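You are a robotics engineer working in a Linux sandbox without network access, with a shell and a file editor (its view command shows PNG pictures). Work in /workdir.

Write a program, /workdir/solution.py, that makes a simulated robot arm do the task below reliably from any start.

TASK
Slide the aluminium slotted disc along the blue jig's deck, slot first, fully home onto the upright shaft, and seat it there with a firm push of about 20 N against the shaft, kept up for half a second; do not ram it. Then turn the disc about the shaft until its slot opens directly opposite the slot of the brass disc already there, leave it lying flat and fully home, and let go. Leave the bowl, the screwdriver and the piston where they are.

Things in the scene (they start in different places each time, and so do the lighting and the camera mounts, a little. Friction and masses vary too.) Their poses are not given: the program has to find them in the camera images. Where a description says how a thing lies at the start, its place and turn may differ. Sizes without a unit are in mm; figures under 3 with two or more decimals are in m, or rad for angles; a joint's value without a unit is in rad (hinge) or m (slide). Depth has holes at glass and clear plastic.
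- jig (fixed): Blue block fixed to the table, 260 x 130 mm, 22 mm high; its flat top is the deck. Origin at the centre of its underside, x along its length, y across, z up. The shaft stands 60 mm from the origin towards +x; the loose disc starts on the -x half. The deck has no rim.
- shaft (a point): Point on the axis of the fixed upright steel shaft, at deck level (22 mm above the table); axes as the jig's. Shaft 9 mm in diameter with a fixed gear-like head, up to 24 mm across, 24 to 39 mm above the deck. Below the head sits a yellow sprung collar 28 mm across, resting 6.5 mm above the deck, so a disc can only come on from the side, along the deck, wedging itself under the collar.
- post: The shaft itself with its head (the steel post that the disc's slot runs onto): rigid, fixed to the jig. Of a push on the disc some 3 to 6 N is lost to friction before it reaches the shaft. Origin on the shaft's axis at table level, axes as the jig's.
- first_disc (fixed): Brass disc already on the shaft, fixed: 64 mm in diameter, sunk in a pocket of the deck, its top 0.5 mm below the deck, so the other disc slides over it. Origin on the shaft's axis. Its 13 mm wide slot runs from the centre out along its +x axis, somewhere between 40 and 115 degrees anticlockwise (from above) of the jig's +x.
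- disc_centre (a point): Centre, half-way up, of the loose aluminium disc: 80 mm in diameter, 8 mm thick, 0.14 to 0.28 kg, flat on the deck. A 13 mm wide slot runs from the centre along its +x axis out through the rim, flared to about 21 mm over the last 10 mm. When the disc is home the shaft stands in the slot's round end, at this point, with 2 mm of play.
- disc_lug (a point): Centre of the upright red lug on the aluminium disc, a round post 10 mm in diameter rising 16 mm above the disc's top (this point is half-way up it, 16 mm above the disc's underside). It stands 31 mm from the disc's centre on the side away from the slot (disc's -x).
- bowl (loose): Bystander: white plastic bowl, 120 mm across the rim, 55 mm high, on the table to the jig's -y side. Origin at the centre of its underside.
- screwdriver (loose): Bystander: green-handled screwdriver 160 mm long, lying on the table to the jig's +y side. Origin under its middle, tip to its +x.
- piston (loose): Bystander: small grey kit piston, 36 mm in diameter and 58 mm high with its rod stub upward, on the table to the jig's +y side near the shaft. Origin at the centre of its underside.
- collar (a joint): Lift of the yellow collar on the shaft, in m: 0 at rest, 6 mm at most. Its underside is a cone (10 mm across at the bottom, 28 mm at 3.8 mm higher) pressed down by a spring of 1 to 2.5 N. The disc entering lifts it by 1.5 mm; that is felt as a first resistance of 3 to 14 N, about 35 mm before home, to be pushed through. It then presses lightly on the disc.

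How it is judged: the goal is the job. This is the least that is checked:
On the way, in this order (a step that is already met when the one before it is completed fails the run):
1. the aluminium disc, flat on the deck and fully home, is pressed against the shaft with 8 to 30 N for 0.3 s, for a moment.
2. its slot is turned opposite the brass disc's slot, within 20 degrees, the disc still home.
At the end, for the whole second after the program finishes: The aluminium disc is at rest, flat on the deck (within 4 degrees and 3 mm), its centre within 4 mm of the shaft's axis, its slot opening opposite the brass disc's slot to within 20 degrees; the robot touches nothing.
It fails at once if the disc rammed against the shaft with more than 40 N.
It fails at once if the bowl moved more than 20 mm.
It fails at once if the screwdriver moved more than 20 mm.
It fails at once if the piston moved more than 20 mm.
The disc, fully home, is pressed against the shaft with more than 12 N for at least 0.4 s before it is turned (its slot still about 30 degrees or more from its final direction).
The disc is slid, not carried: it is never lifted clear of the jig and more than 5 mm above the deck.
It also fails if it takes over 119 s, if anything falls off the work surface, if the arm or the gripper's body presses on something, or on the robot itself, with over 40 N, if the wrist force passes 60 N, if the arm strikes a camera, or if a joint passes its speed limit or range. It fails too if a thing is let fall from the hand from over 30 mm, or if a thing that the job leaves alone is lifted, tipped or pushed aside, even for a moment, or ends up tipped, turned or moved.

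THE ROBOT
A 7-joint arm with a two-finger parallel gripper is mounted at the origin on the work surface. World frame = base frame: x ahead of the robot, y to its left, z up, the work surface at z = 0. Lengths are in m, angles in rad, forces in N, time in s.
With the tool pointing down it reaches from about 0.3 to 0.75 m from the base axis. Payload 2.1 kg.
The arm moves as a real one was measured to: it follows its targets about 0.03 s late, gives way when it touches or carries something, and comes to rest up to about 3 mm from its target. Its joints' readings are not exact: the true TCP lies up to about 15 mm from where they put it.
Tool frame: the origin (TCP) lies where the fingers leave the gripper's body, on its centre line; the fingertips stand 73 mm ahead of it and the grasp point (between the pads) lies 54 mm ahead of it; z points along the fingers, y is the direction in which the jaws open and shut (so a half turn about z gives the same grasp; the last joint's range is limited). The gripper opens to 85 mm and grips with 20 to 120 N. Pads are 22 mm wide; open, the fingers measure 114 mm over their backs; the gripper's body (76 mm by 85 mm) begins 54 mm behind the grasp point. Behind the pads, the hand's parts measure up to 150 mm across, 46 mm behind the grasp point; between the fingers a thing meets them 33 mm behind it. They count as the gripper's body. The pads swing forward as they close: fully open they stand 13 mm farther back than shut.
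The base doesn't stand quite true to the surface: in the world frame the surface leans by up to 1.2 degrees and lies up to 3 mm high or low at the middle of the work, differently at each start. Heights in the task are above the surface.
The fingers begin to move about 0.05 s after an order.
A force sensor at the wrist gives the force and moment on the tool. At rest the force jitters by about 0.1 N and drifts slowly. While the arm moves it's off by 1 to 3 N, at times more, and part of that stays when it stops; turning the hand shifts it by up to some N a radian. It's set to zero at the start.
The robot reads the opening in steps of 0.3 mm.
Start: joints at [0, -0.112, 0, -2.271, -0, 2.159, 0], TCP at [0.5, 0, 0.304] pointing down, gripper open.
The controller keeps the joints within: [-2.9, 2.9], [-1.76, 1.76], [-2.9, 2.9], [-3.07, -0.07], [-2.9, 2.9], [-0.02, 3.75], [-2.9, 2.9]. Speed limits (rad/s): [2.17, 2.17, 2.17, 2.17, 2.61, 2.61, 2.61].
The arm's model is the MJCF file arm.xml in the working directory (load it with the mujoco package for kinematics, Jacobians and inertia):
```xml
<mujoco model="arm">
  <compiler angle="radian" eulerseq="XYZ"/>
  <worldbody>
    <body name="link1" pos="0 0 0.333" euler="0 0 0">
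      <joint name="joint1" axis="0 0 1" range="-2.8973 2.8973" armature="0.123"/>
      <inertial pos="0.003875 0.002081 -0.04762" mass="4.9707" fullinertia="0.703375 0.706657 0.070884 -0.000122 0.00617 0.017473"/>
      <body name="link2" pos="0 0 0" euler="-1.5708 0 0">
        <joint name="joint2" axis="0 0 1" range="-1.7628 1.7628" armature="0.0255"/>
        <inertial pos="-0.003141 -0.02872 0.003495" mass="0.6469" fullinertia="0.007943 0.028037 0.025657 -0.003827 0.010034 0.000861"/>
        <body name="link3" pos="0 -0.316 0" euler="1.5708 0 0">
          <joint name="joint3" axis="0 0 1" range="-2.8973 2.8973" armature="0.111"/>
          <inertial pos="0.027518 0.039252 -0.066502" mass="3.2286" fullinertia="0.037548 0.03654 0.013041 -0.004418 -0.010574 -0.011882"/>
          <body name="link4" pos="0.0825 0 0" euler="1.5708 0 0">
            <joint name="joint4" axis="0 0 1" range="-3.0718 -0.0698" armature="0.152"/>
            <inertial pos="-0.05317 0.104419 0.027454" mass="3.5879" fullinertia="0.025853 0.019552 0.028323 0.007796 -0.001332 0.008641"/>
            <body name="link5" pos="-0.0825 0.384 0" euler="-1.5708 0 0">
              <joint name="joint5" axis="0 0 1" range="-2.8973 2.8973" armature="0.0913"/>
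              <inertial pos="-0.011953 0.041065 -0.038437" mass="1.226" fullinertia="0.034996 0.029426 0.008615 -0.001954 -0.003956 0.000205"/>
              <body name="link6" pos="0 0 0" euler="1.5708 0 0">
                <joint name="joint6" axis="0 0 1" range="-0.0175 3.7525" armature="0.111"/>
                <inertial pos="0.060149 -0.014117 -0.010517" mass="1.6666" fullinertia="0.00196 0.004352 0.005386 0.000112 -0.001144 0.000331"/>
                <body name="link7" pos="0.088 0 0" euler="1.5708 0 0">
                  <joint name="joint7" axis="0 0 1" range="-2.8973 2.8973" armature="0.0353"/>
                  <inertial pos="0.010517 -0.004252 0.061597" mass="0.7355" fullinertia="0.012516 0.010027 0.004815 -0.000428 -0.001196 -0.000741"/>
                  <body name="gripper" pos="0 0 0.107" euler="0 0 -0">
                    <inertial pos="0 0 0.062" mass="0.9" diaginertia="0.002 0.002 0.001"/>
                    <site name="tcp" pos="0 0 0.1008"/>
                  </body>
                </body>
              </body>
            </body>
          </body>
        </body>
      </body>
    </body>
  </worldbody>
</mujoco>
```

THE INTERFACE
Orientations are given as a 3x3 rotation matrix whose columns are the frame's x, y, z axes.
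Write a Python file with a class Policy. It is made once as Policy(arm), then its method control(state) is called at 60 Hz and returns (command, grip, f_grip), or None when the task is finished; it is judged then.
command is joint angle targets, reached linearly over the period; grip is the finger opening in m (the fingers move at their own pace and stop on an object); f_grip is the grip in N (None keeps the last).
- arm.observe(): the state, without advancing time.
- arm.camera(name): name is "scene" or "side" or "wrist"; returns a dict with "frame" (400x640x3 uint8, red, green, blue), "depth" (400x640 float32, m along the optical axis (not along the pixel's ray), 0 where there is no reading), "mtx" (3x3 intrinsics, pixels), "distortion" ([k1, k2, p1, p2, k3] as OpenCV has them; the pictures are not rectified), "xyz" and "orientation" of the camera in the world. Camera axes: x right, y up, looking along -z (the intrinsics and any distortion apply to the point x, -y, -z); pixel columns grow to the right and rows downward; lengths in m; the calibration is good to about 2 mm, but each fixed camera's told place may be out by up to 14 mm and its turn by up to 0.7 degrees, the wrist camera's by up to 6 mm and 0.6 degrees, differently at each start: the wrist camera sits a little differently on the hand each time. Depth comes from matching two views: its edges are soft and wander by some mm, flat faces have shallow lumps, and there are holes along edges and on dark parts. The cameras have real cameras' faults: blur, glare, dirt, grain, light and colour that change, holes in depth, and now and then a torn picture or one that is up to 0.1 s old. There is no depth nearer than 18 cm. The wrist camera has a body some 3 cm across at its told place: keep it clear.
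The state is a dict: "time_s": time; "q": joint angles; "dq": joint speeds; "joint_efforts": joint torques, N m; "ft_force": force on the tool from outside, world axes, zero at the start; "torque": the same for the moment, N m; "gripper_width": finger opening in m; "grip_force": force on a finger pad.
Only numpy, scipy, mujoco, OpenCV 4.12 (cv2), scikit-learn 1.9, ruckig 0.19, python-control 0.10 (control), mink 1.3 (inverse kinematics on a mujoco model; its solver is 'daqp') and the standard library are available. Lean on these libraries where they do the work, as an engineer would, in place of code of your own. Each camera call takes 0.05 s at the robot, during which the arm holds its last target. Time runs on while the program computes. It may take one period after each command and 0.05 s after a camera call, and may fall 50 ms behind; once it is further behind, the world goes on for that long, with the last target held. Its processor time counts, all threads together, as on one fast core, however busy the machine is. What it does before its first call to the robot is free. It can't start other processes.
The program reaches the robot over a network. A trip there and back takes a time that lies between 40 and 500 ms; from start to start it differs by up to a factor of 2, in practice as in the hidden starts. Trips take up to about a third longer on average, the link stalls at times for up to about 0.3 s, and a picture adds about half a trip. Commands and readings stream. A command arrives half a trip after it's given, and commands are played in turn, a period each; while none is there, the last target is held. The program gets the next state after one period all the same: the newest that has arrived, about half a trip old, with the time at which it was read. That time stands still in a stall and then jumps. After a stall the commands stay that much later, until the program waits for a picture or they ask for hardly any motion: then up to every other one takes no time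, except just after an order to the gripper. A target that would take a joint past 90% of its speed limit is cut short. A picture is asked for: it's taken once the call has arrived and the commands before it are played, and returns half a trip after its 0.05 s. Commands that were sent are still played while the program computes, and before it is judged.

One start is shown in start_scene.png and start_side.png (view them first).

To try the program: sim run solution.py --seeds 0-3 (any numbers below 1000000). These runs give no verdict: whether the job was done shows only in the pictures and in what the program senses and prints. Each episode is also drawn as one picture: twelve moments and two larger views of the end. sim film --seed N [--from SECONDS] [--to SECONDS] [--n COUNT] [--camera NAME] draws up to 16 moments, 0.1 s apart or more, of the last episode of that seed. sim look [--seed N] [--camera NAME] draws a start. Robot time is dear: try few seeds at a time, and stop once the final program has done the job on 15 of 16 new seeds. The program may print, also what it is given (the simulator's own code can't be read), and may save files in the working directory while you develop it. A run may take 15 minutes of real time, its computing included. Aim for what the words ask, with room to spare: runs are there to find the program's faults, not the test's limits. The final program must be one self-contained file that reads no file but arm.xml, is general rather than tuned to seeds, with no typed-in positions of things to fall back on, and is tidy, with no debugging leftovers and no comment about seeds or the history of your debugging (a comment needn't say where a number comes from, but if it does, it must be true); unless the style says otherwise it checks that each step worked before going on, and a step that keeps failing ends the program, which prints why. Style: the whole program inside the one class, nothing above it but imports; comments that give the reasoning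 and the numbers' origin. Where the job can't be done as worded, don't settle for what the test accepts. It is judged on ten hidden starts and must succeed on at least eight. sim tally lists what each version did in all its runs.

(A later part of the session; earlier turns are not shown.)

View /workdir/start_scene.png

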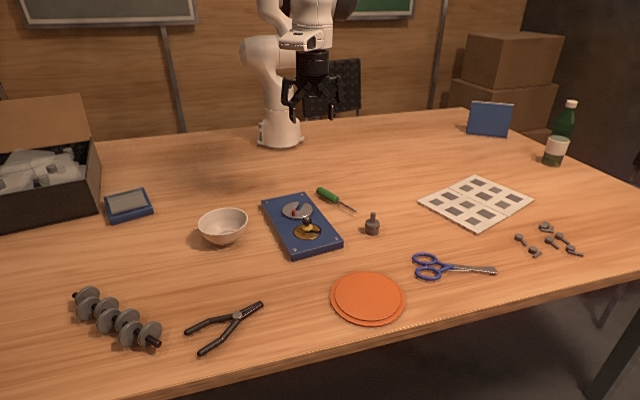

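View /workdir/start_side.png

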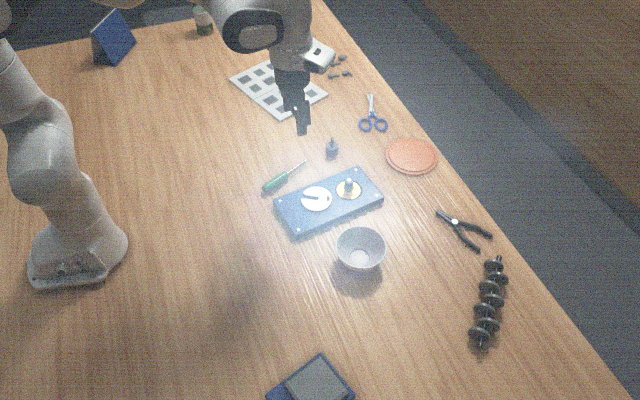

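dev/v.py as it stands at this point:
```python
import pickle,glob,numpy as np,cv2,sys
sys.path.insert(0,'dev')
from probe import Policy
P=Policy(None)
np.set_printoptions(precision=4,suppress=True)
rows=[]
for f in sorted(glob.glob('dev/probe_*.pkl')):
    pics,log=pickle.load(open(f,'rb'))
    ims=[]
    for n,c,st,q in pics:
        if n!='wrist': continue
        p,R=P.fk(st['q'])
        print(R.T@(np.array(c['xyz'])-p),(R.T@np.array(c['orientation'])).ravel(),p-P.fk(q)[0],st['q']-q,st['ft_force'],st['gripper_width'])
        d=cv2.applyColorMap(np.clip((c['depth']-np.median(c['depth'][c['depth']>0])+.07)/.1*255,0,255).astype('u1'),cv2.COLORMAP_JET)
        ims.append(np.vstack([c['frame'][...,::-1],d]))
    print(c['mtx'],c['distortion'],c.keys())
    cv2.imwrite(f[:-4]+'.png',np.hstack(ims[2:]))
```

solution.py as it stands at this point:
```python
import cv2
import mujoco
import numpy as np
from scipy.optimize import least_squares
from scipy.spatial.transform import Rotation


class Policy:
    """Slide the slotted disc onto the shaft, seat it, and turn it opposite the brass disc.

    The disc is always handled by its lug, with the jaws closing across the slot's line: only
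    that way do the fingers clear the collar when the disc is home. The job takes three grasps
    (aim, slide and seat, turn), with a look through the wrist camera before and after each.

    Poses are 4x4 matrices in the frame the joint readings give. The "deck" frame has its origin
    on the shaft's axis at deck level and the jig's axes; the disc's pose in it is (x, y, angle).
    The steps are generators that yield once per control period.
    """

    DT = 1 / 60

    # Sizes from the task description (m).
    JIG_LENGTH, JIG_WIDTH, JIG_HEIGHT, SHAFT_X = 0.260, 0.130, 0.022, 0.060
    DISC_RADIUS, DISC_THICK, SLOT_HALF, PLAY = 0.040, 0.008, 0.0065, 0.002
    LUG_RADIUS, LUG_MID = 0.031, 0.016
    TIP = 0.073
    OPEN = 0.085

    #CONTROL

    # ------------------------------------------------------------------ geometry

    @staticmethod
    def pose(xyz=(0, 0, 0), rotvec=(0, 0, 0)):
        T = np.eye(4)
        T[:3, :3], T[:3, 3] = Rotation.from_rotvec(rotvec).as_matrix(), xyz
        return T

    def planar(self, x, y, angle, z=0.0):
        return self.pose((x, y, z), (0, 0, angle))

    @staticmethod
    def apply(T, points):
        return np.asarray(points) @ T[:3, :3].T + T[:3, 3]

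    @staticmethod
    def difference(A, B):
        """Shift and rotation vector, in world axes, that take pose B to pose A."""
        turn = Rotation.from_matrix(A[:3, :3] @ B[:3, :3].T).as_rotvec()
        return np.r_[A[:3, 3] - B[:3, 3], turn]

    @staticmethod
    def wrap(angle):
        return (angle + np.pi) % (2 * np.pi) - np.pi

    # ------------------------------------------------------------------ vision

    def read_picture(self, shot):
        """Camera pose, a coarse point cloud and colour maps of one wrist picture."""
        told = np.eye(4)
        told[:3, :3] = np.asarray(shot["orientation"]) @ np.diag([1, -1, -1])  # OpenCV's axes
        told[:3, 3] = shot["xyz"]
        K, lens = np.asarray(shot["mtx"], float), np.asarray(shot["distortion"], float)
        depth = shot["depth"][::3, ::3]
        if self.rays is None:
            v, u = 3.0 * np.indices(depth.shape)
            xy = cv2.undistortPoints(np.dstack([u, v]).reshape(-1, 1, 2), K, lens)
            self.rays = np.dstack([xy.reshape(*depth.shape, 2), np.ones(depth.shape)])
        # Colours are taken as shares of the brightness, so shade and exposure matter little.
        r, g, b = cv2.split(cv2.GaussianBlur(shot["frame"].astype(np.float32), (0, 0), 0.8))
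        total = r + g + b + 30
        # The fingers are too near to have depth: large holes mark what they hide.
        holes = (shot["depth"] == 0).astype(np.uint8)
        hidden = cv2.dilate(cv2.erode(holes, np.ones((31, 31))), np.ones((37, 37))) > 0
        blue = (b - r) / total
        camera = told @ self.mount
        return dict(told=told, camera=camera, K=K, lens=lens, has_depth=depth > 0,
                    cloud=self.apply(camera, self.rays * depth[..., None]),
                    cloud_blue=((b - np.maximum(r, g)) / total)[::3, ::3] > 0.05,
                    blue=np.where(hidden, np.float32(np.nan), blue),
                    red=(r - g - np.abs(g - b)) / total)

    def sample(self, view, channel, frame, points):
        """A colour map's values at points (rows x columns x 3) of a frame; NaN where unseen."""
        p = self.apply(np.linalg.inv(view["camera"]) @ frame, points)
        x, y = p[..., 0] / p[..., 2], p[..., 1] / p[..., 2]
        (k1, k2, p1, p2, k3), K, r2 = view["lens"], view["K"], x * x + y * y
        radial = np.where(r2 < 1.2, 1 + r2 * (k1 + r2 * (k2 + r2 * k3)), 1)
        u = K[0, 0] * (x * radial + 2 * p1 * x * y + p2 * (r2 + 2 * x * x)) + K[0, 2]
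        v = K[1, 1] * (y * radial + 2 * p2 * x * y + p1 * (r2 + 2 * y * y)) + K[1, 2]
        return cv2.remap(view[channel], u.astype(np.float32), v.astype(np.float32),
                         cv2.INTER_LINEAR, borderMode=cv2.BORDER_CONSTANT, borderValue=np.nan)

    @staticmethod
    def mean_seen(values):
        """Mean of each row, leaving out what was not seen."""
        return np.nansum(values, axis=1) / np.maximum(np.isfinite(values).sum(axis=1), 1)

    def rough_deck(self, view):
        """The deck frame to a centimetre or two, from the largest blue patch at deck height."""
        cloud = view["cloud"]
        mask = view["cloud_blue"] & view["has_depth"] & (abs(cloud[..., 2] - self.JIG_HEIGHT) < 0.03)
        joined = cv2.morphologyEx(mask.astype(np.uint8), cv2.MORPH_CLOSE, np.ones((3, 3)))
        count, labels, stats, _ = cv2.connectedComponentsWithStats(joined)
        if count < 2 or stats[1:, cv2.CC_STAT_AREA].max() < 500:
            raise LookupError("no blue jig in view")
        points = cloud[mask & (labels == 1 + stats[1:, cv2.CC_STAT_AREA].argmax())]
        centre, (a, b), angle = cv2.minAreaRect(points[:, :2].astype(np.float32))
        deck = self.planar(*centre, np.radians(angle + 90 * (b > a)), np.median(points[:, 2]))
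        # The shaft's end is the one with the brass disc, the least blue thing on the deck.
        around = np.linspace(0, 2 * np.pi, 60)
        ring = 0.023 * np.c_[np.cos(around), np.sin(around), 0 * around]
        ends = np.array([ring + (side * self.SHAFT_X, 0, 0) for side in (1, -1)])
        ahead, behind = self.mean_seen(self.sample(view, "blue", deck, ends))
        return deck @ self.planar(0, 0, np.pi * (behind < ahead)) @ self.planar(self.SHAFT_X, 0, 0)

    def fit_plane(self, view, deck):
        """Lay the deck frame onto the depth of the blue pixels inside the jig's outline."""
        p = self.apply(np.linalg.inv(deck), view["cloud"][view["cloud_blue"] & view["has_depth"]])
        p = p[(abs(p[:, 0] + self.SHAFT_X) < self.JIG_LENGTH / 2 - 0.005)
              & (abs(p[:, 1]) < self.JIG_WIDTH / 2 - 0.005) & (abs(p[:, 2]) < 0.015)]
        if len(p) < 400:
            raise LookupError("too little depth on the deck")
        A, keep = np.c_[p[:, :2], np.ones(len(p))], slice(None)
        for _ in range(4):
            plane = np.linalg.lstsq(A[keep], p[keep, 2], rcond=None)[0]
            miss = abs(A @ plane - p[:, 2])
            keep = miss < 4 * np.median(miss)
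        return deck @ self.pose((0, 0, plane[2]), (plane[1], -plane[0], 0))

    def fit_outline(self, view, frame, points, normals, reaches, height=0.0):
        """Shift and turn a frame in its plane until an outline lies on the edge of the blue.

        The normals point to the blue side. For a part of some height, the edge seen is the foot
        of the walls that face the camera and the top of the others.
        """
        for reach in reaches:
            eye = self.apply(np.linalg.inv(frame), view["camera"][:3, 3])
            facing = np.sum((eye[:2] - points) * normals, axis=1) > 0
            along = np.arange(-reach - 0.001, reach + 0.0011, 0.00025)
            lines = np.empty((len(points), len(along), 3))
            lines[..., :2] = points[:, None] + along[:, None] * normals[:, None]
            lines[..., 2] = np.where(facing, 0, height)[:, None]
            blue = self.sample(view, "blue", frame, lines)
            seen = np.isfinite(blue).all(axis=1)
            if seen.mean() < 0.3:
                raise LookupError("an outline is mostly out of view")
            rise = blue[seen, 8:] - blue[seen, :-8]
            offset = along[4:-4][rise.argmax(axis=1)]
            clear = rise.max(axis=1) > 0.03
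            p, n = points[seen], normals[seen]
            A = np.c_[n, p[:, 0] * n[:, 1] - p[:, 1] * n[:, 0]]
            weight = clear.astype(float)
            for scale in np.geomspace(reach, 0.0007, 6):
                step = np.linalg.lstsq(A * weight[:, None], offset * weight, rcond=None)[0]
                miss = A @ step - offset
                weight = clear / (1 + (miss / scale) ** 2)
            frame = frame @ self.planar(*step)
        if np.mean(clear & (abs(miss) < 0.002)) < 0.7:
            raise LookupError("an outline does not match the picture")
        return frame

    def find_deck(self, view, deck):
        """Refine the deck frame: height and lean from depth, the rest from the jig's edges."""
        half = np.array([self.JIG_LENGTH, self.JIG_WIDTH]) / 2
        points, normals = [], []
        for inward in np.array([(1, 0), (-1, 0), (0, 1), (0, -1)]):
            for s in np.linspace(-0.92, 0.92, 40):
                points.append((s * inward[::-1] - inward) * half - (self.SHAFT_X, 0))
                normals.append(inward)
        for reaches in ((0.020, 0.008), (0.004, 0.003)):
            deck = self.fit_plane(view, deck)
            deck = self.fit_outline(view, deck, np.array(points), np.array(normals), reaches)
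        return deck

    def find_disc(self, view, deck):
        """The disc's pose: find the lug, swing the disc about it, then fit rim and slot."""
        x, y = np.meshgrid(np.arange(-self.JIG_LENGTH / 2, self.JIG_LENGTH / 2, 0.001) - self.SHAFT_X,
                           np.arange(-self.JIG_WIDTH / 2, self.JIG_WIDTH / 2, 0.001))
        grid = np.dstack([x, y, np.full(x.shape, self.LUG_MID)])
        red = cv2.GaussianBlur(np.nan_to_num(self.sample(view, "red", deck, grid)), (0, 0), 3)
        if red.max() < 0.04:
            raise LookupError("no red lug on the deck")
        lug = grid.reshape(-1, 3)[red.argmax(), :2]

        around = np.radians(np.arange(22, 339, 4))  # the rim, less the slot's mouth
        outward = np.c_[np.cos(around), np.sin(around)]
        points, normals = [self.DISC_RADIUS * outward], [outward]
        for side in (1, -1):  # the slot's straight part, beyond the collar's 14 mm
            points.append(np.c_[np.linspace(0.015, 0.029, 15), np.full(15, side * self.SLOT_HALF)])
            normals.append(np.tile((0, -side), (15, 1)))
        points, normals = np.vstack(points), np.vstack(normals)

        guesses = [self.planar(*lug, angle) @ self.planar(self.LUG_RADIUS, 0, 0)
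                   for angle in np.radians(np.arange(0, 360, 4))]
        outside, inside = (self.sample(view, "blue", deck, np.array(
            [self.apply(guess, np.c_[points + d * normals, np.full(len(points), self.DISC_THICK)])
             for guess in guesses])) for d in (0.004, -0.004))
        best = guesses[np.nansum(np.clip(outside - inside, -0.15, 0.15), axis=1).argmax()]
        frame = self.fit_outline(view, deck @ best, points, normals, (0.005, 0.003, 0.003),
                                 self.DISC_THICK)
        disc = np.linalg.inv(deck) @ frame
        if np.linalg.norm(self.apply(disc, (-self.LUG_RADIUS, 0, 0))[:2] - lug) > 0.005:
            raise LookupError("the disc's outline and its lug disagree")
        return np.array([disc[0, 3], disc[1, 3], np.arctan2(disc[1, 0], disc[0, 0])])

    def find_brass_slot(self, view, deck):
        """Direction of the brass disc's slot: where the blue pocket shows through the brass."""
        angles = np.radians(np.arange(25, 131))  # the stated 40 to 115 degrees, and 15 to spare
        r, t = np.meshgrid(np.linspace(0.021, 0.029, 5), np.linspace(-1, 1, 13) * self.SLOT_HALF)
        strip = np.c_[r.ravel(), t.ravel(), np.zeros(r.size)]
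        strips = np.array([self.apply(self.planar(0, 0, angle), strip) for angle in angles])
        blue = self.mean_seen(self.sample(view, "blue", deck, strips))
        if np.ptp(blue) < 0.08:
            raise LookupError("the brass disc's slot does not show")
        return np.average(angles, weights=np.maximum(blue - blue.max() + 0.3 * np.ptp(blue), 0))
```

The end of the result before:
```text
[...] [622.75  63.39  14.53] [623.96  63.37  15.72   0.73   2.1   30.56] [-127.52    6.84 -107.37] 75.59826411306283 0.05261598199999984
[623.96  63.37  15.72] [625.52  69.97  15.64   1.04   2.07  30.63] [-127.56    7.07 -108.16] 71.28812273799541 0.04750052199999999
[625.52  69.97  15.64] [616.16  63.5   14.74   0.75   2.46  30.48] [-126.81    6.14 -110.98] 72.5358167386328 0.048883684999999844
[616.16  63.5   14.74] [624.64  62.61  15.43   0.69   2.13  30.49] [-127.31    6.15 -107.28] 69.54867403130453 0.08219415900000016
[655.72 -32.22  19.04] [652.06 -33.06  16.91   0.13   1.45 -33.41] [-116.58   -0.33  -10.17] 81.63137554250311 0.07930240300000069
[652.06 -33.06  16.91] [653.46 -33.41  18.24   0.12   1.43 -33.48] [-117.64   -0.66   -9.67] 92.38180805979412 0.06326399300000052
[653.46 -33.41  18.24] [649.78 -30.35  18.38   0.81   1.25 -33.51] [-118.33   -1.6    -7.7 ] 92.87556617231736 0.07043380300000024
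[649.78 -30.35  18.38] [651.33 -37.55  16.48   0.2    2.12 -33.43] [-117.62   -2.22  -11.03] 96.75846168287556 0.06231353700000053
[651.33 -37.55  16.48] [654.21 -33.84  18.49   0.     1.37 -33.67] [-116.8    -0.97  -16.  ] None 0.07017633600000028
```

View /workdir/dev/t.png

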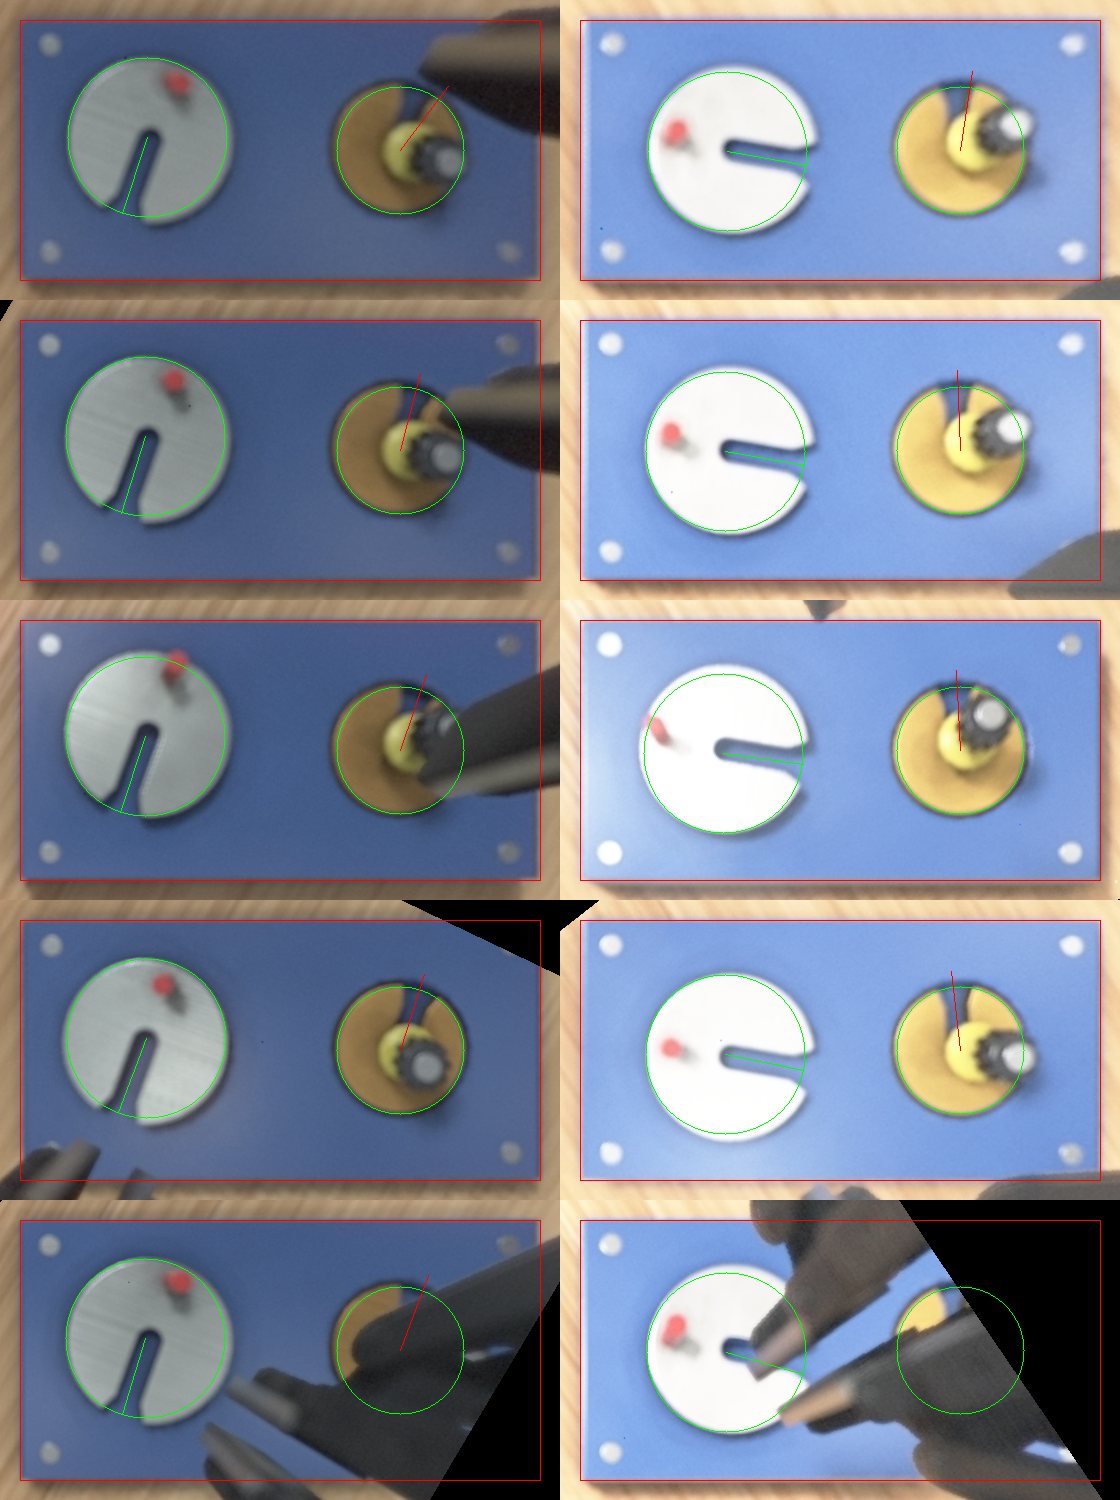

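```bash
cd /workdir && cat > dev/t2.py <<'E'
import pickle,glob,numpy as np,cv2,sys,time
sys.path.insert(0,'.')
from solution import Policy
np.set_printoptions(precision=2,suppress=True,linewidth=150)
import matplotlib; matplotlib.use('Agg'); import matplotlib.pyplot as plt
fig,ax=plt.subplots(4,4,figsize=(18,11))
for j,f in enumerate(sorted(glob.glob('dev/probe_*.pkl'))):
    P=Policy.__new__(Policy);P.rays=None;P.mount=np.eye(4)
    pics,log=pickle.load(open(f,'rb'));deck=None;k=0
    for n,c,st,q in pics[:-1]:
        if n!='wrist': continue
        v=P.read_picture(c)
        deck=P.find_deck(v,P.rough_deck(v))
        al=np.arange(-.005,.005,.0001);out=[]
        for inward in np.array([(1, 0), (-1, 0), (0, 1), (0, -1)]):
            pts=np.array([(s*inward[::-1]-inward)*[.13,.065]-(.06,0) for s in np.linspace(-.9,.9,50)])
            L=np.zeros((50,len(al),3));L[...,:2]=pts[:,None]+al[:,None]*inward
            b=np.nanmedian(P.sample(v,'blue',deck,L),0);out.append(al[np.argmax(b>(b[0]+b[-1])/2)]*1e3)
            ax[k,2*j].plot(al*1e3,b)
        print(np.array(out))
        p=P.apply(np.linalg.inv(deck),v['cloud']);ax[k,2*j+1].imshow(np.where(p[...,2]<-.012,p[...,2]+.022,p[...,2])*1e3,vmin=-3,vmax=3,cmap='jet');k+=1
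plt.tight_layout();plt.savefig('dev/k.png',dpi=80)
E
python dev/t2.py 2>/dev/null
```

View /workdir/dev/k.png

```text
[-0.1 -5.   0.2 -0.2]
[ 0.   1.7  0.2 -0.1]
[0.  1.8 0.3 0.3]
[1.1 0.3 0.1 0. ]
[ 0.5 -0.5  0.3 -0.4]
[ 0.9  0.1  0.  -0.5]
[-0.1 -0.1  0.   0. ]
[ 0.5  0.4  0.  -0.1]
```

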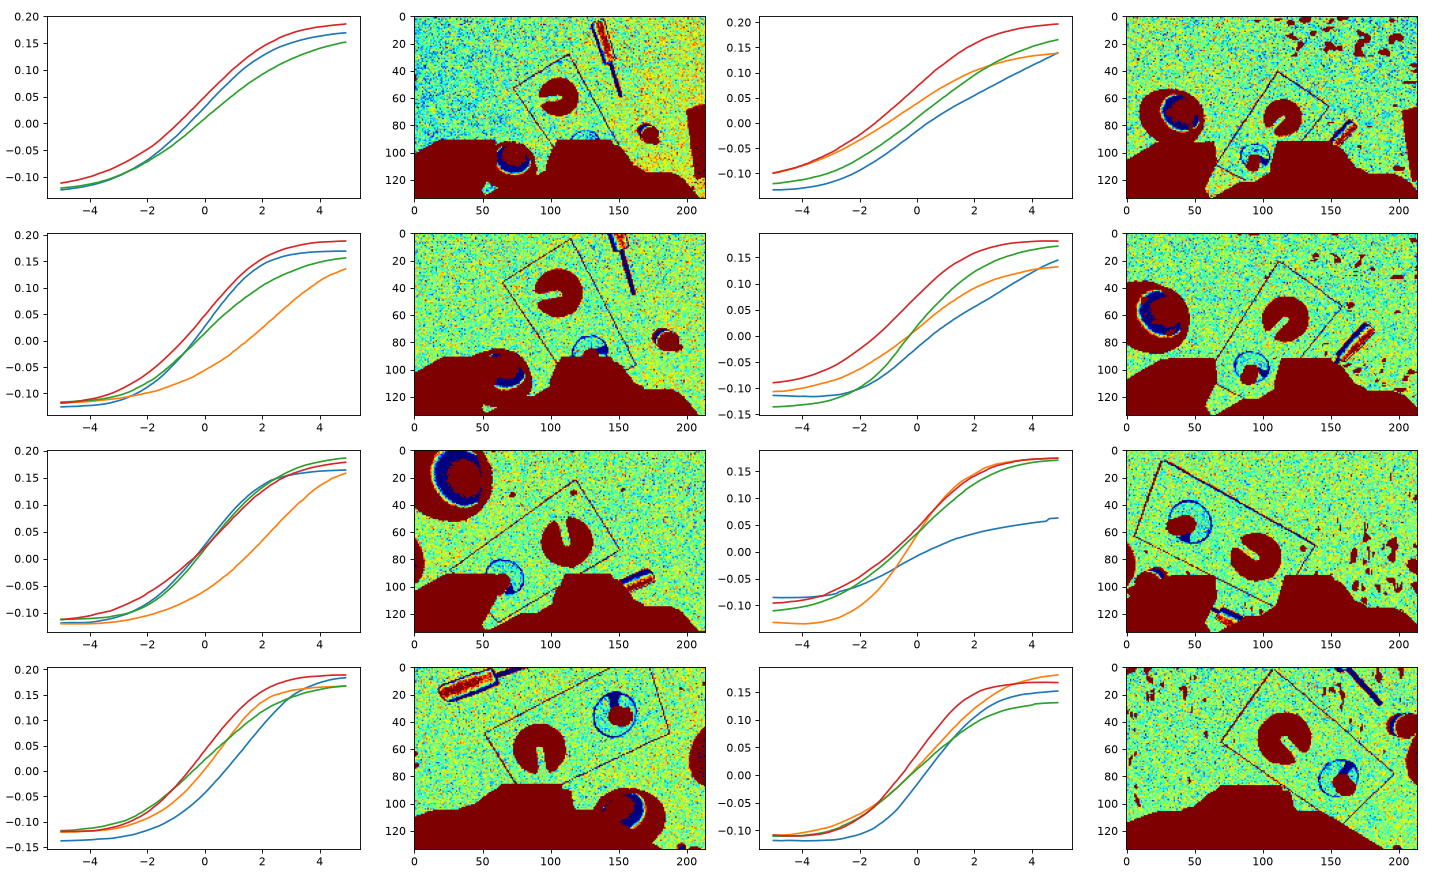

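```bash
cd /workdir && python - <<'E'
s=open('solution.py').read()
s=s.replace("import cv2\nimport mujoco","from collections import deque\n\nimport cv2\nimport mink\nimport mujoco")
ctrl='''    GRASP_BACK = 0.004
    GRASP_HEIGHT = 0.012
    HOVER = 0.065
    SURVEY = 0.160
    NARROW = 0.028
    GRIP = 80.0
    SEAT = 24.5
    DOWN = 4.0
    STIFFNESS = np.array([3000.0, 3000.0, 3000.0])

    def __init__(self, arm):
        self.arm = arm
        model = mujoco.MjModel.from_xml_path("arm.xml")
        self.solver, self.reading = mink.Configuration(model), mink.Configuration(model)
        self.hand_task = mink.FrameTask("tcp", "site", position_cost=1.0, orientation_cost=1.0)
        # Holding joint 3 at zero spends the spare joint, and leaves all turning to joint 7.
        self.elbow_task = mink.PostureTask(model, cost=[0, 0, 1, 0, 0, 0, 0])
        self.elbow_task.set_target(np.zeros(7))
        self.limits = [mink.ConfigurationLimit(model)]
        self.rays = None
        self.mount = np.eye(4)
        self.deck = self.disc = None
        self.lean = np.eye(3)
        self.target = None
        self.trim = np.zeros(6)
        self.width = self.OPEN
        self.lag = 0.5
        self.forces = deque(maxlen=15)
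        self.force_zero, self.force_turning = np.zeros(3), np.zeros(3)
        self.touched = False
        self.steps = self.run()

    def control(self, state):
        self.state = state
        self.reading.update(np.asarray(state["q"], float))
        self.hand = (self.reading.get_transform_frame_to_world("tcp", "site").as_matrix()
                     @ self.pose((0, 0, self.TIP)))
        self.forces.append(state["ft_force"] - self.hand[:3, :3] @ self.force_turning)
        if self.target is None:
            self.solver.update(self.reading.q)
            self.target = np.r_[self.hand[:3, 3], self.heading(self.hand)]
        try:
            next(self.steps)
        except StopIteration:
            return None
        goal = self.target_pose()
        goal[:3, 3] += self.trim[:3]
        goal[:3, :3] = Rotation.from_rotvec(self.trim[3:]).as_matrix() @ goal[:3, :3]
        self.hand_task.set_target(mink.SE3.from_matrix(goal @ self.pose((0, 0, -self.TIP))))
        for _ in range(2):
            self.solver.integrate_inplace(mink.solve_ik(
                self.solver, [self.hand_task, self.elbow_task], self.DT, "daqp", damping=1e-6,
                limits=self.limits), self.DT)
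        return self.solver.q, self.width, self.GRIP

    # ------------------------------------------------------------------ the job

    def run(self):
        try:
            yield from self.survey()
            yield from self.aim()
            yield from self.insert()
            yield from self.turn_home()
            self.report("done")
        except (RuntimeError, LookupError) as error:
            self.report(f"giving up: {error}")
            if self.width < self.OPEN:
                yield from self.let_go()

    def report(self, text):
        print(f"{self.state['time_s']:5.1f} s  {text}")

    def survey(self):
        view = self.read_picture(self.arm.camera("wrist"))
        self.deck = self.rough_deck(view)
        yield from self.look(with_disc=False)
        centre = self.apply(self.deck, (-self.SHAFT_X, 0, self.SURVEY))
        across = self.heading(self.deck)
        seen = []
        for side in (1, -1):
            yield from self.move(np.r_[centre, across + side * np.pi / 2])
            view = yield from self.look()
            yield from self.wait(0.25)
            seen.append((view["told"], np.linalg.inv(view["camera"]) @ self.deck,
                         self.hand[:3, :3], np.mean(self.forces, axis=0)))
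        self.brass = self.find_brass_slot(view, self.deck)
        (told_a, deck_a, hand_a, force_a), (told_b, deck_b, hand_b, force_b) = seen

        def misfit(x):
            mount = self.pose(x[:3], x[3:])
            gap = self.difference(told_a @ mount @ deck_a, told_b @ mount @ deck_b)
            return np.r_[gap[:3] / 0.0005, gap[3:] / 0.002, x[:3] / 0.003, x[3:] / 0.006]

        x = least_squares(misfit, np.zeros(6), x_scale=0.003).x
        self.mount = self.pose(x[:3], x[3:])
        self.deck = told_b @ self.mount @ deck_b
        self.force_turning = np.linalg.lstsq(hand_a - hand_b, force_a - force_b, rcond=0.1)[0]
        self.report(f"brass slot at {np.degrees(self.brass):.0f} deg; mount {x*1000} {misfit(x)[:6]} {self.force_turning}")

    def aim(self):
        for _ in range(4):
            x, y, angle = self.disc
            turn = self.wrap(np.arctan2(-y, -x) - angle)
            if abs(turn) < np.radians(4):
                return
            turn = np.clip(self.wrap(-angle), -2.5, 2.5)
            yield from self.hover(turn)
            yield from self.grasp()
            start = self.disc
            end = np.array([start[0], 0, start[2] + turn + self.wrap(-turn-start[2])])
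            for u in self.ramp(1.0 + abs(turn) / 0.6):
                self.target = self.over_lug(start + u * (end - start), self.GRASP_HEIGHT)
                self.comply(None, None, self.DOWN)
                yield
            yield from self.let_go()
        raise RuntimeError("the slot will not point at the shaft")

    def insert(self):
        yield from self.hover(0)
        yield from self.grasp()
        start = self.disc
        length = np.hypot(*start[:2])
        ahead = -start[:2] / length
        angle = start[2] + self.wrap(np.arctan2(ahead[1], ahead[0]) - start[2])
        for u in self.ramp(1.0):
            self.target = self.over_lug(np.r_[start[:2], start[2] + u * (angle - start[2])], self.GRASP_HEIGHT)
            self.comply(None, None, self.DOWN)
            yield
        travel, held = 0.0, 0.0
        while held < 0.8:
            push = self.push()
            left = -self.held_disc()[:2] @ ahead
            speed = np.clip((self.SEAT - push[0]) / self.STIFFNESS[0] * 0.4 / self.lag, -0.01, 0.012 if left > 0.008 else 0.004)
            travel += speed * self.DT
            self.target = self.over_lug(np.r_[start[:2] + travel * ahead, angle], self.GRASP_HEIGHT)
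            self.comply(None, 0.0 if left < 0.04 else None, self.DOWN)
            held = held + self.DT if abs(push[0] - self.SEAT) < 2.5 else 0
            if travel > length + 0.05:
                raise RuntimeError("no shaft")
            yield
        self.report(f"seated {push} left {left*1000:.1f} travel {(travel-length)*1000:.1f}")
        end = np.r_[0, 0, angle]
        for u in self.ramp(1.5):
            self.target = self.over_lug(np.r_[start[:2] + (travel + u * (length - left - travel)) * ahead, angle], self.GRASP_HEIGHT)
            self.comply(None, None, self.DOWN)
            yield
        yield from self.let_go()

    def turn_home(self):
        for _ in range(3):
            turn = self.wrap(self.brass + np.pi - self.disc[2])
            if abs(turn) < np.radians(6) and np.hypot(*self.disc[:2]) < 0.003:
                return
            yield from self.hover(turn)
            yield from self.grasp()
            start = self.disc
            for u in self.ramp(2.0 + abs(turn) / 0.35):
                self.target = self.over_lug(np.r_[start[:2] * (1 - u), start[2] + u * turn], self.GRASP_HEIGHT)
                self.comply(6.0, None, self.DOWN)
                yield
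            yield from self.let_go()
        raise RuntimeError("the disc will not turn")

    # ------------------------------------------------------------------ handling the disc

    def over_lug(self, disc, height):
        """Hand target (x, y, z, yaw) for holding a disc at this pose, fingertips at this height."""
        frame = self.deck @ self.planar(*disc)
        yaw = self.heading(frame) + self.flip
        return np.r_[self.apply(frame, (-self.LUG_RADIUS - self.GRASP_BACK, 0, height)),
                     self.target[3] + self.wrap(yaw - self.target[3])]

    def held_disc(self):
        """The disc's pose as the joint readings have it, if the lug has not slipped."""
        hand = np.linalg.inv(self.deck) @ self.hand
        angle = self.heading(hand) - self.flip
        reach = self.LUG_RADIUS + self.GRASP_BACK
        return np.r_[hand[:2, 3] + reach * np.array([np.cos(angle), np.sin(angle)]), angle]

    def hover(self, turn):
        self.flip = 0.0
        goal = self.over_lug(self.disc, self.HOVER)
        options = []
        for k in range(-3, 4):
            yaw = goal[3] + k * np.pi
            wrist = np.arctan2(goal[1], goal[0]) - yaw
            worst = max(abs(wrist), abs(wrist - turn))
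            options.append((max(worst, 2.65), k % 2, abs(k), yaw))
        _, odd, _, goal[3] = min(options)
        self.flip = odd * np.pi
        if np.linalg.norm(goal[:3] - self.target[:3]) > 0.015 or abs(goal[3] - self.target[3]) > 0.2:
            yield from self.move(goal)
            yield from self.look()

    def grasp(self):
        self.lean = self.deck[:3, :3] @ self.planar(0, 0, -self.heading(self.deck))[:3, :3]
        self.width = self.NARROW
        yield from self.move(self.over_lug(self.disc, 0.036), 0.8)
        yield from self.wait(self.lag + 0.2)
        self.force_zero = np.mean(self.forces, axis=0)
        if not self.touched:
            height = 0.036
            while self.push()[2] < 4:
                height -= (0.015 if height > 0.018 else 0.005) * self.DT
                if height < -0.006:
                    raise RuntimeError("no disc felt")
                self.target = self.over_lug(self.disc, height)
                yield
            felt = self.apply(np.linalg.inv(self.deck), self.hand[:3, 3])[2]
            self.report(f"touch at {felt*1000:.1f} cmd {height*1000:.1f}")
            self.z_error = felt - self.DISC_THICK
            self.GRASP_HEIGHT += self.z_error
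            self.touched = True
        yield from self.move(self.over_lug(self.disc, self.GRASP_HEIGHT), 0.8)
        yield from self.wait(self.lag)
        self.force_zero = np.mean(self.forces, axis=0)
        self.width = 0.0
        yield from self.wait(self.lag + 0.7)
        self.report(f"grip {self.state['gripper_width']*1000:.1f} {self.state['grip_force']} {self.push()} {(self.held_disc()-self.disc)*1000}")
        if not 0.007 < self.state["gripper_width"] < 0.013:
            raise RuntimeError("lug missed")

    def push(self):
        """Force the hand puts on the disc: along the slot, across it and down."""
        force = self.force_zero - np.mean(list(self.forces)[-6:], axis=0)
        return force @ self.push_axes()

    def push_axes(self):
        return (self.hand @ self.pose(rotvec=(0, 0, self.flip)))[:3, :3]

    def comply(self, *wanted):
        rate = 0.4 / self.lag * self.DT
        error = [0 if w is None else w - f for w, f in zip(wanted, self.push())]
        self.trim[:3] += rate * self.push_axes() @ (error / self.STIFFNESS)
        self.trim[3:] += rate * np.cross(self.hand[:3, 2], -self.lean[:, 2])

    def let_go(self):
        for _ in self.ramp(self.lag + 0.3):
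            yield
        self.report(f"release {self.push()} trim {self.trim*1000} held {self.held_disc()*[1000,1000,57.3]}")
        self.width = self.NARROW
        yield from self.wait(0.5)
        start, trim = self.target, self.trim
        for u in self.ramp(1.2):
            self.target = start + (0, 0, u * (self.HOVER - 0.012), 0)
            self.trim = (1 - u) * trim
            if u > 0.7:
                self.width = self.OPEN
            yield
        yield from self.wait(0.3)
        yield from self.look()

    # ------------------------------------------------------------------ motion

    def target_pose(self):
        T = self.planar(*self.target[[0, 1, 3, 2]]) @ self.pose(rotvec=(np.pi, 0, 0))
        T[:3, :3] = self.lean @ T[:3, :3]
        return T

    def ramp(self, seconds):
        """Minimum-jerk progress from 0 to 1, one value a period."""
        u = np.linspace(0, 1, int(seconds / self.DT) + 2)[1:]
        return u ** 3 * (10 - 15 * u + 6 * u * u)

    def wait(self, seconds):
        for _ in range(int(seconds / self.DT)):
            yield

    def move(self, goal, at_least=0.6):
        start = self.target
        seconds = max(at_least, np.linalg.norm(goal[:3] - start[:3]) / 0.1, abs(goal[3] - start[3]) / 1.05)
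        for u in self.ramp(seconds):
            self.target = start + u * (goal - start)
            yield

    def look(self, with_disc=True):
        yield from self.wait(0.3)
        last = None
        for _ in range(6):
            before = self.arm.observe()["time_s"]
            shot = self.arm.camera("wrist")
            self.report(f"cam {self.arm.observe()['time_s'] - before:.2f}")
            yield
            try:
                view = self.read_picture(shot)
                deck = self.find_deck(view, self.deck)
                disc = self.find_disc(view, deck) if with_disc else np.zeros(3)
            except LookupError as error:
                self.report(error)
                continue
            self.report(f"deck {self.difference(deck,np.eye(4))*[1e3,1e3,1e3,57.3,57.3,57.3]} disc {disc*[1e3,1e3,57.3]}")
            if last is not None or not with_disc:
                self.deck, self.disc = deck, disc
                return view
            last = disc
        raise LookupError("cannot see")

'''
s=s.replace("    #CONTROL\n\n",ctrl)
s=s.replace('''    @staticmethod
    def wrap(''','''    @staticmethod
    def heading(T):
        return np.arctan2(T[1, 0], T[0, 0])

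    @staticmethod
    def wrap(''')
# perception changes
s=s.replace('''        return dict(told=told, camera=camera, K=K, lens=lens, has_depth=depth > 0,
                    cloud=self.apply(camera, self.rays * depth[..., None]),
                    cloud_blue=((b - np.maximum(r, g)) / total)[::3, ::3] > 0.05,
                    blue=np.where(hidden, np.float32(np.nan), blue),
''','''        return dict(told=told, camera=camera, K=K, lens=lens, has_depth=depth > 0,
                    cloud=self.apply(camera, self.rays * depth[..., None]),
                    blue=np.where(hidden, np.float32(np.nan), (b - r) / total),
''').replace("        blue = (b - r) / total\n","")
s=s.replace('''        cloud = view["cloud"]
        mask = view["cloud_blue"] & view["has_depth"] & (abs(cloud[..., 2] - self.JIG_HEIGHT) < 0.03)
''','''        cloud = view["cloud"]
        table = self.fit_plane(cloud[view["has_depth"]])
        height = self.apply(np.linalg.inv(table), cloud)[..., 2]
        mask = (view["blue"][::3, ::3] > 0) & view["has_depth"] & (abs(height - self.JIG_HEIGHT) < 0.006)
''')
a=s.index("    def fit_plane(");b=s.index("    def fit_outline(")
s=s[:a]+'''    def fit_plane(self, points):
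        """The frame that lies on the nearly level plane most of these points are in."""
        if len(points) < 400:
            raise LookupError("too little depth in the picture")
        A, z = np.c_[points[:, :2], np.ones(len(points))], points[:, 2]
        miss = abs(z - np.median(z))
        for _ in range(5):
            keep = miss <= 3 * np.median(miss)
            plane = np.linalg.lstsq(A[keep], z[keep], rcond=None)[0]
            miss = abs(A @ plane - z)
        return self.pose((0, 0, plane[2]), (plane[1], -plane[0], 0))

'''+s[b:]
s=s.replace('''            deck = self.fit_plane(view, deck)
''','''            p = self.apply(np.linalg.inv(deck), view["cloud"][view["has_depth"]])
            on_jig = (abs(p[:, :2] + (self.SHAFT_X, 0)) < half - 0.005).all(axis=1)
            off_disc = np.linalg.norm(p[:, :2], axis=1) > self.DISC_RADIUS
            deck = deck @ self.fit_plane(p[on_jig & off_disc])
''')
s=s.replace("along = np.arange(-reach - 0.001, reach + 0.0011, 0.00025)","along = np.arange(-reach - 0.0015, reach + 0.0016, 0.00025)")
s=s.replace("blue[seen, 8:] - blue[seen, :-8]","blue[seen, 12:] - blue[seen, :-12]").replace("along[4:-4]","along[6:-6]").replace("> 0.03\n","> 0.025\n")
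s=s.replace('''        red = cv2.GaussianBlur(np.nan_to_num(self.sample(view, "red", deck, grid)), (0, 0), 3)
        if red.max() < 0.04:
            raise LookupError("no red lug on the deck")
        lug = grid.reshape(-1, 3)[red.argmax(), :2]
''','''        red = cv2.GaussianBlur(np.nan_to_num(self.sample(view, "red", deck, grid)), (0, 0), 2)
        if red.max() < 0.04:
            raise LookupError("no red lug on the deck")
        red, grid = red.ravel(), grid.reshape(-1, 3)[:, :2]
        near = np.linalg.norm(grid - grid[red.argmax()], axis=1) < 0.012
        lug = np.average(grid[near], axis=0, weights=np.maximum(red[near] - 0.3 * red.max(), 0))
''')
s=s.replace('''        return np.array([disc[0, 3], disc[1, 3], np.arctan2(disc[1, 0], disc[0, 0])])''','''        x, y = disc[:2, 3]
        self.dbg = np.degrees(self.heading(disc)), np.hypot(x - lug[0], y - lug[1]) * 1000
        return np.array([x, y, np.arctan2(y - lug[1], x - lug[0])])''')
open('solution.py','w').write(s)
E
sed -i 's/,b,time/,P.dbg,b,time/' dev/t.py; python dev/t.py
cat > dev/mk.sh <<'E'
#!/bin/bash
# development copy: solution + logging subclass
cd /workdir
sed 's/^class Policy:/class Base:/' solution.py > dev/logged.py
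cat >> dev/logged.py <<'P'

import pickle, time
np.set_printoptions(precision=1, suppress=True, linewidth=170)
class Tap:
    def __init__(s, arm): s.arm=arm; s.shots=[]
    def observe(s): return s.arm.observe()
    def camera(s, n):
        c=s.arm.camera(n); s.shots.append((c, s.owner.deck, s.owner.mount)); return c
class Policy(Base):
    def __init__(s, arm):
        t=Tap(arm); t.owner=s; super().__init__(t); s.log=[]
    def control(s, st):
        r=super().control(st)
        if r is None:
            n='dev/log_%d.pkl'%(int(time.time()*1000)%10**9); print(n)
            pickle.dump((s.arm.shots,s.log),open(n,'wb'))
        else:
            ok=hasattr(s,'flip') and s.deck is not None
            s.log.append(dict(st=st,cmd=np.array(r[0]),w=r[1],target=s.target.copy(),trim=s.trim.copy(),hand=s.hand.copy(),deck=s.deck,push=s.push() if ok else np.zeros(3),held=s.held_disc() if ok else np.zeros(3)))
        return r
P
E
chmod +x dev/mk.sh
```

```text
[503.53  -7.22  17.97] [ 519.43    2.33   18.45   -2.96    0.86 -149.38] [ 6.48 -6.01 68.97] (np.float64(71.19203961518018), np.float64(30.66045380761485)) 54.78407870142678 0.10465400999999996
[519.43   2.33  18.45] [ 520.66    2.33   19.5    -2.86    0.97 -149.38] [ 7.37 -6.45 68.04] (np.float64(71.98299581069814), np.float64(30.464451477171036)) 51.96185204850771 0.06755891800000002
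[520.66   2.33  19.5 ] [ 522.28    8.83   19.19   -2.8     1.38 -149.33] [ 7.46 -6.94 68.62] (np.float64(71.77774630887491), np.float64(31.343612093585985)) 51.08956836858194 0.07263339000000002
[522.28   8.83  19.19] [ 513.01    2.78   19.22   -3.31    1.   -149.51] [ 6.98 -5.98 69.61] (np.float64(71.0911105214606), np.float64(30.108259096047593)) None 0.06998426999999996
[513.01   2.78  19.22] [ 521.2     1.73   19.3    -2.91    0.95 -149.48] [ 7.26 -5.91 67.78] (np.float64(72.57926818348271), np.float64(30.97135231068398)) 54.317261309957686 0.07123769699999993
[654.98 -32.67  19.22] [652.12 -33.1   16.94   0.14   1.44 -33.42] [-116.41   -0.32   -9.07] (np.float64(-10.369133028051396), np.float64(29.529419952385147)) 81.76714152762305 0.09440666500000017
[652.12 -33.1   16.94] [653.56 -33.53  18.26   0.12   1.44 -33.56] [-117.62   -0.83   -9.77] (np.float64(-9.669413896762356), np.float64(29.326256855677986)) 92.64763386740813 0.09125956599999974
[653.56 -33.53  18.26] [649.79 -30.33  18.41   0.81   1.24 -33.5 ] [-118.3    -1.58   -9.92] (np.float64(-7.788269961702182), np.float64(29.588726586002352)) 92.91591686930367 0.08245786999999982
[649.79 -30.33  18.41] [651.38 -37.53  16.51   0.2    2.12 -33.42] [-117.65   -2.16   -9.04] (np.float64(-11.037324879122714), np.float64(28.839571226957396)) 96.84386825321627 0.08779504299999985
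[651.38 -37.53  16.51] [654.34 -34.02  18.58   0.01   1.34 -33.75] [-116.99   -1.17  -10.44] (np.float64(-15.999999999999979), np.float64(29.986513864930988)) None 0.08396886700000028
```

```bash
cd /workdir && python - <<'E'
s=open('solution.py').read()
a=s.index("        # The shaft's end is the one");b=s.index("    def fit_plane(")
s=s[:a]+'''        # Of the jig's two ways round, take the one that has the lug on the -x half.
        shaft = self.planar(self.SHAFT_X, 0, 0)
        wrong_way = self.find_lug(view, deck @ shaft)[0] > -self.SHAFT_X
        return deck @ self.planar(0, 0, np.pi * wrong_way) @ shaft

'''+s[b:]
s=s.replace('''    def find_disc(self, view, deck):
        """The disc's pose: find the lug, swing the disc about it, then fit rim and slot."""
''','''    def find_lug(self, view, deck):
        """Centre of the reddest spot over the deck, seen at the lug's middle height."""
''')
s=s.replace('''        lug = np.average(grid[near], axis=0, weights=np.maximum(red[near] - 0.3 * red.max(), 0))

''','''        return np.average(grid[near], axis=0, weights=np.maximum(red[near] - 0.3 * red.max(), 0))

    def find_disc(self, view, deck):
        """The disc's pose: swing its outline about the lug for a first guess, then fit it."""
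        lug = self.find_lug(view, deck)
''')
open('solution.py','w').write(s)
E
python dev/t.py && dev/mk.sh && sim run dev/logged.py --seeds 0
```

```text
[606.64  54.17  17.97] [622.64  63.45  14.56   0.66   2.15  30.6 ] [-126.46    5.94 -110.95] (np.float64(-108.88331964375418), np.float64(30.68330008321883)) 52.49999999999999 0.13575742400000013
[622.64  63.45  14.56] [623.89  63.41  15.71   0.73   2.11  30.6 ] [-127.38    6.42 -111.96] (np.float64(-107.92287225102774), np.float64(30.4975838156155)) 75.4179950746737 0.08188999200000024
[623.89  63.41  15.71] [625.46  69.99  15.67   1.05   2.07  30.64] [-127.45    6.94 -111.37] (np.float64(-108.23616132451006), np.float64(31.350138388879163)) 71.32199209835291 0.08487726300000009
[625.46  69.99  15.67] [616.23  63.61  14.76   0.74   2.46  30.5 ] [-126.86    6.05 -110.47] (np.float64(-108.61386063216044), np.float64(30.08717351303307)) 72.71988188521313 0.07390505399999991
[616.23  63.61  14.76] [624.52  62.65  15.43   0.69   2.14  30.52] [-127.25    5.9  -112.2 ] (np.float64(-107.46786601028815), np.float64(30.989155403649725)) 69.4747305719305 0.07581321299999999
[654.98 -32.67  19.22] [652.12 -33.1   16.94   0.14   1.44 -33.42] [-116.41   -0.32   -9.07] (np.float64(-10.369133028051396), np.float64(29.529419952385147)) 81.76714152762305 0.07696181699999993
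[652.12 -33.1   16.94] [653.56 -33.53  18.26   0.12   1.44 -33.56] [-117.62   -0.83   -9.77] (np.float64(-9.669413896762356), np.float64(29.326256855677986)) 92.64763386740813 0.04947549800000006
[653.56 -33.53  18.26] [649.79 -30.33  18.41   0.81   1.24 -33.5 ] [-118.3    -1.58   -9.92] (np.float64(-7.788269961702182), np.float64(29.588726586002352)) 92.91591686930367 0.056902564000000044
[649.79 -30.33  18.41] [651.38 -37.53  16.51   0.2    2.12 -33.42] [-117.65   -2.16   -9.04] (np.float64(-11.037324879122714), np.float64(28.839571226957396)) 96.84386825321627 0.06193556300000003
[651.38 -37.53  16.51] [654.34 -34.02  18.58   0.01   1.34 -33.75] [-116.99   -1.17  -10.44] (np.float64(-15.999999999999979), np.float64(29.986513864930988)) None 0.050926091999999645
seed 0: ran (24.72 s, 0.08 s of it while the program computed)
  peaks (forces smoothed over 0.04 s; joint_speed as a share of its limit): {'wrist_N': 7.14, 'joint_speed': 0.75}
  printed:
      0.6 s  cam 0.43
      1.1 s  deck [652.1 -33.1  16.9   0.1   1.5 -33.4] disc [0. 0. 0.]
      2.6 s  cam 0.42
      3.0 s  deck [652.  -30.   19.4   0.6   1.2 -33.4] disc [-119.    -1.5   -9.5]
      3.0 s  cam 0.42
      3.4 s  deck [652.  -30.   19.5   0.6   1.2 -33.5] disc [-119.    -1.5   -9.5]
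      7.0 s  cam 0.42
      7.4 s  deck [649.4 -36.5  18.5   0.6   2.2 -33.5] disc [-118.3   -3.1   -8.4]
      7.4 s  cam 0.42
      7.9 s  deck [649.4 -36.5  18.5   0.6   2.2 -33.4] disc [-118.3   -3.    -8.3]
      8.1 s  brass slot at 95 deg; mount [-3.1 -2.5 -0.7  2.5  7.7  3.3] [-0.   0.1  0.1 -0.2 -0.2 -0.3] [ 0.3 -1.8 -0. ]
      9.8 s  cam 0.43
     10.2 s  deck [648.8 -34.2  17.3   0.3   1.7 -33.5] disc [-112.8   -3.3  -10.4]
     10.2 s  cam 0.42
     10.7 s  deck [648.8 -34.1  17.3   0.4   1.7 -33.5] disc [-112.8   -3.4  -10.5]
     16.6 s  touch at 5.4 cmd 1.7
     19.2 s  grip 5.7 78.38988304138184 [-0.2  0.   0.1] [ 0.6 -0.3  1. ]
     19.2 s  giving up: lug missed
     20.0 s  release [-0.2  0.1  0.1] trim [0. 0. 0. 0. 0. 0.] held [-112.2   -3.7  -10.4]
     22.3 s  cam 0.43
     22.7 s  deck [649.7 -34.1  17.5   0.4   1.7 -33.4] disc [-113.4   -4.    -9.4]
     22.7 s  cam 0.42
     23.2 s  deck [649.7 -34.1  17.5   0.4   1.7 -33.4] disc [-113.5   -4.    -9.4]
    dev/log_215851100.pkl
seed 0 drawn, picture: /workdir/pics/film_3_0.png
1 run
```

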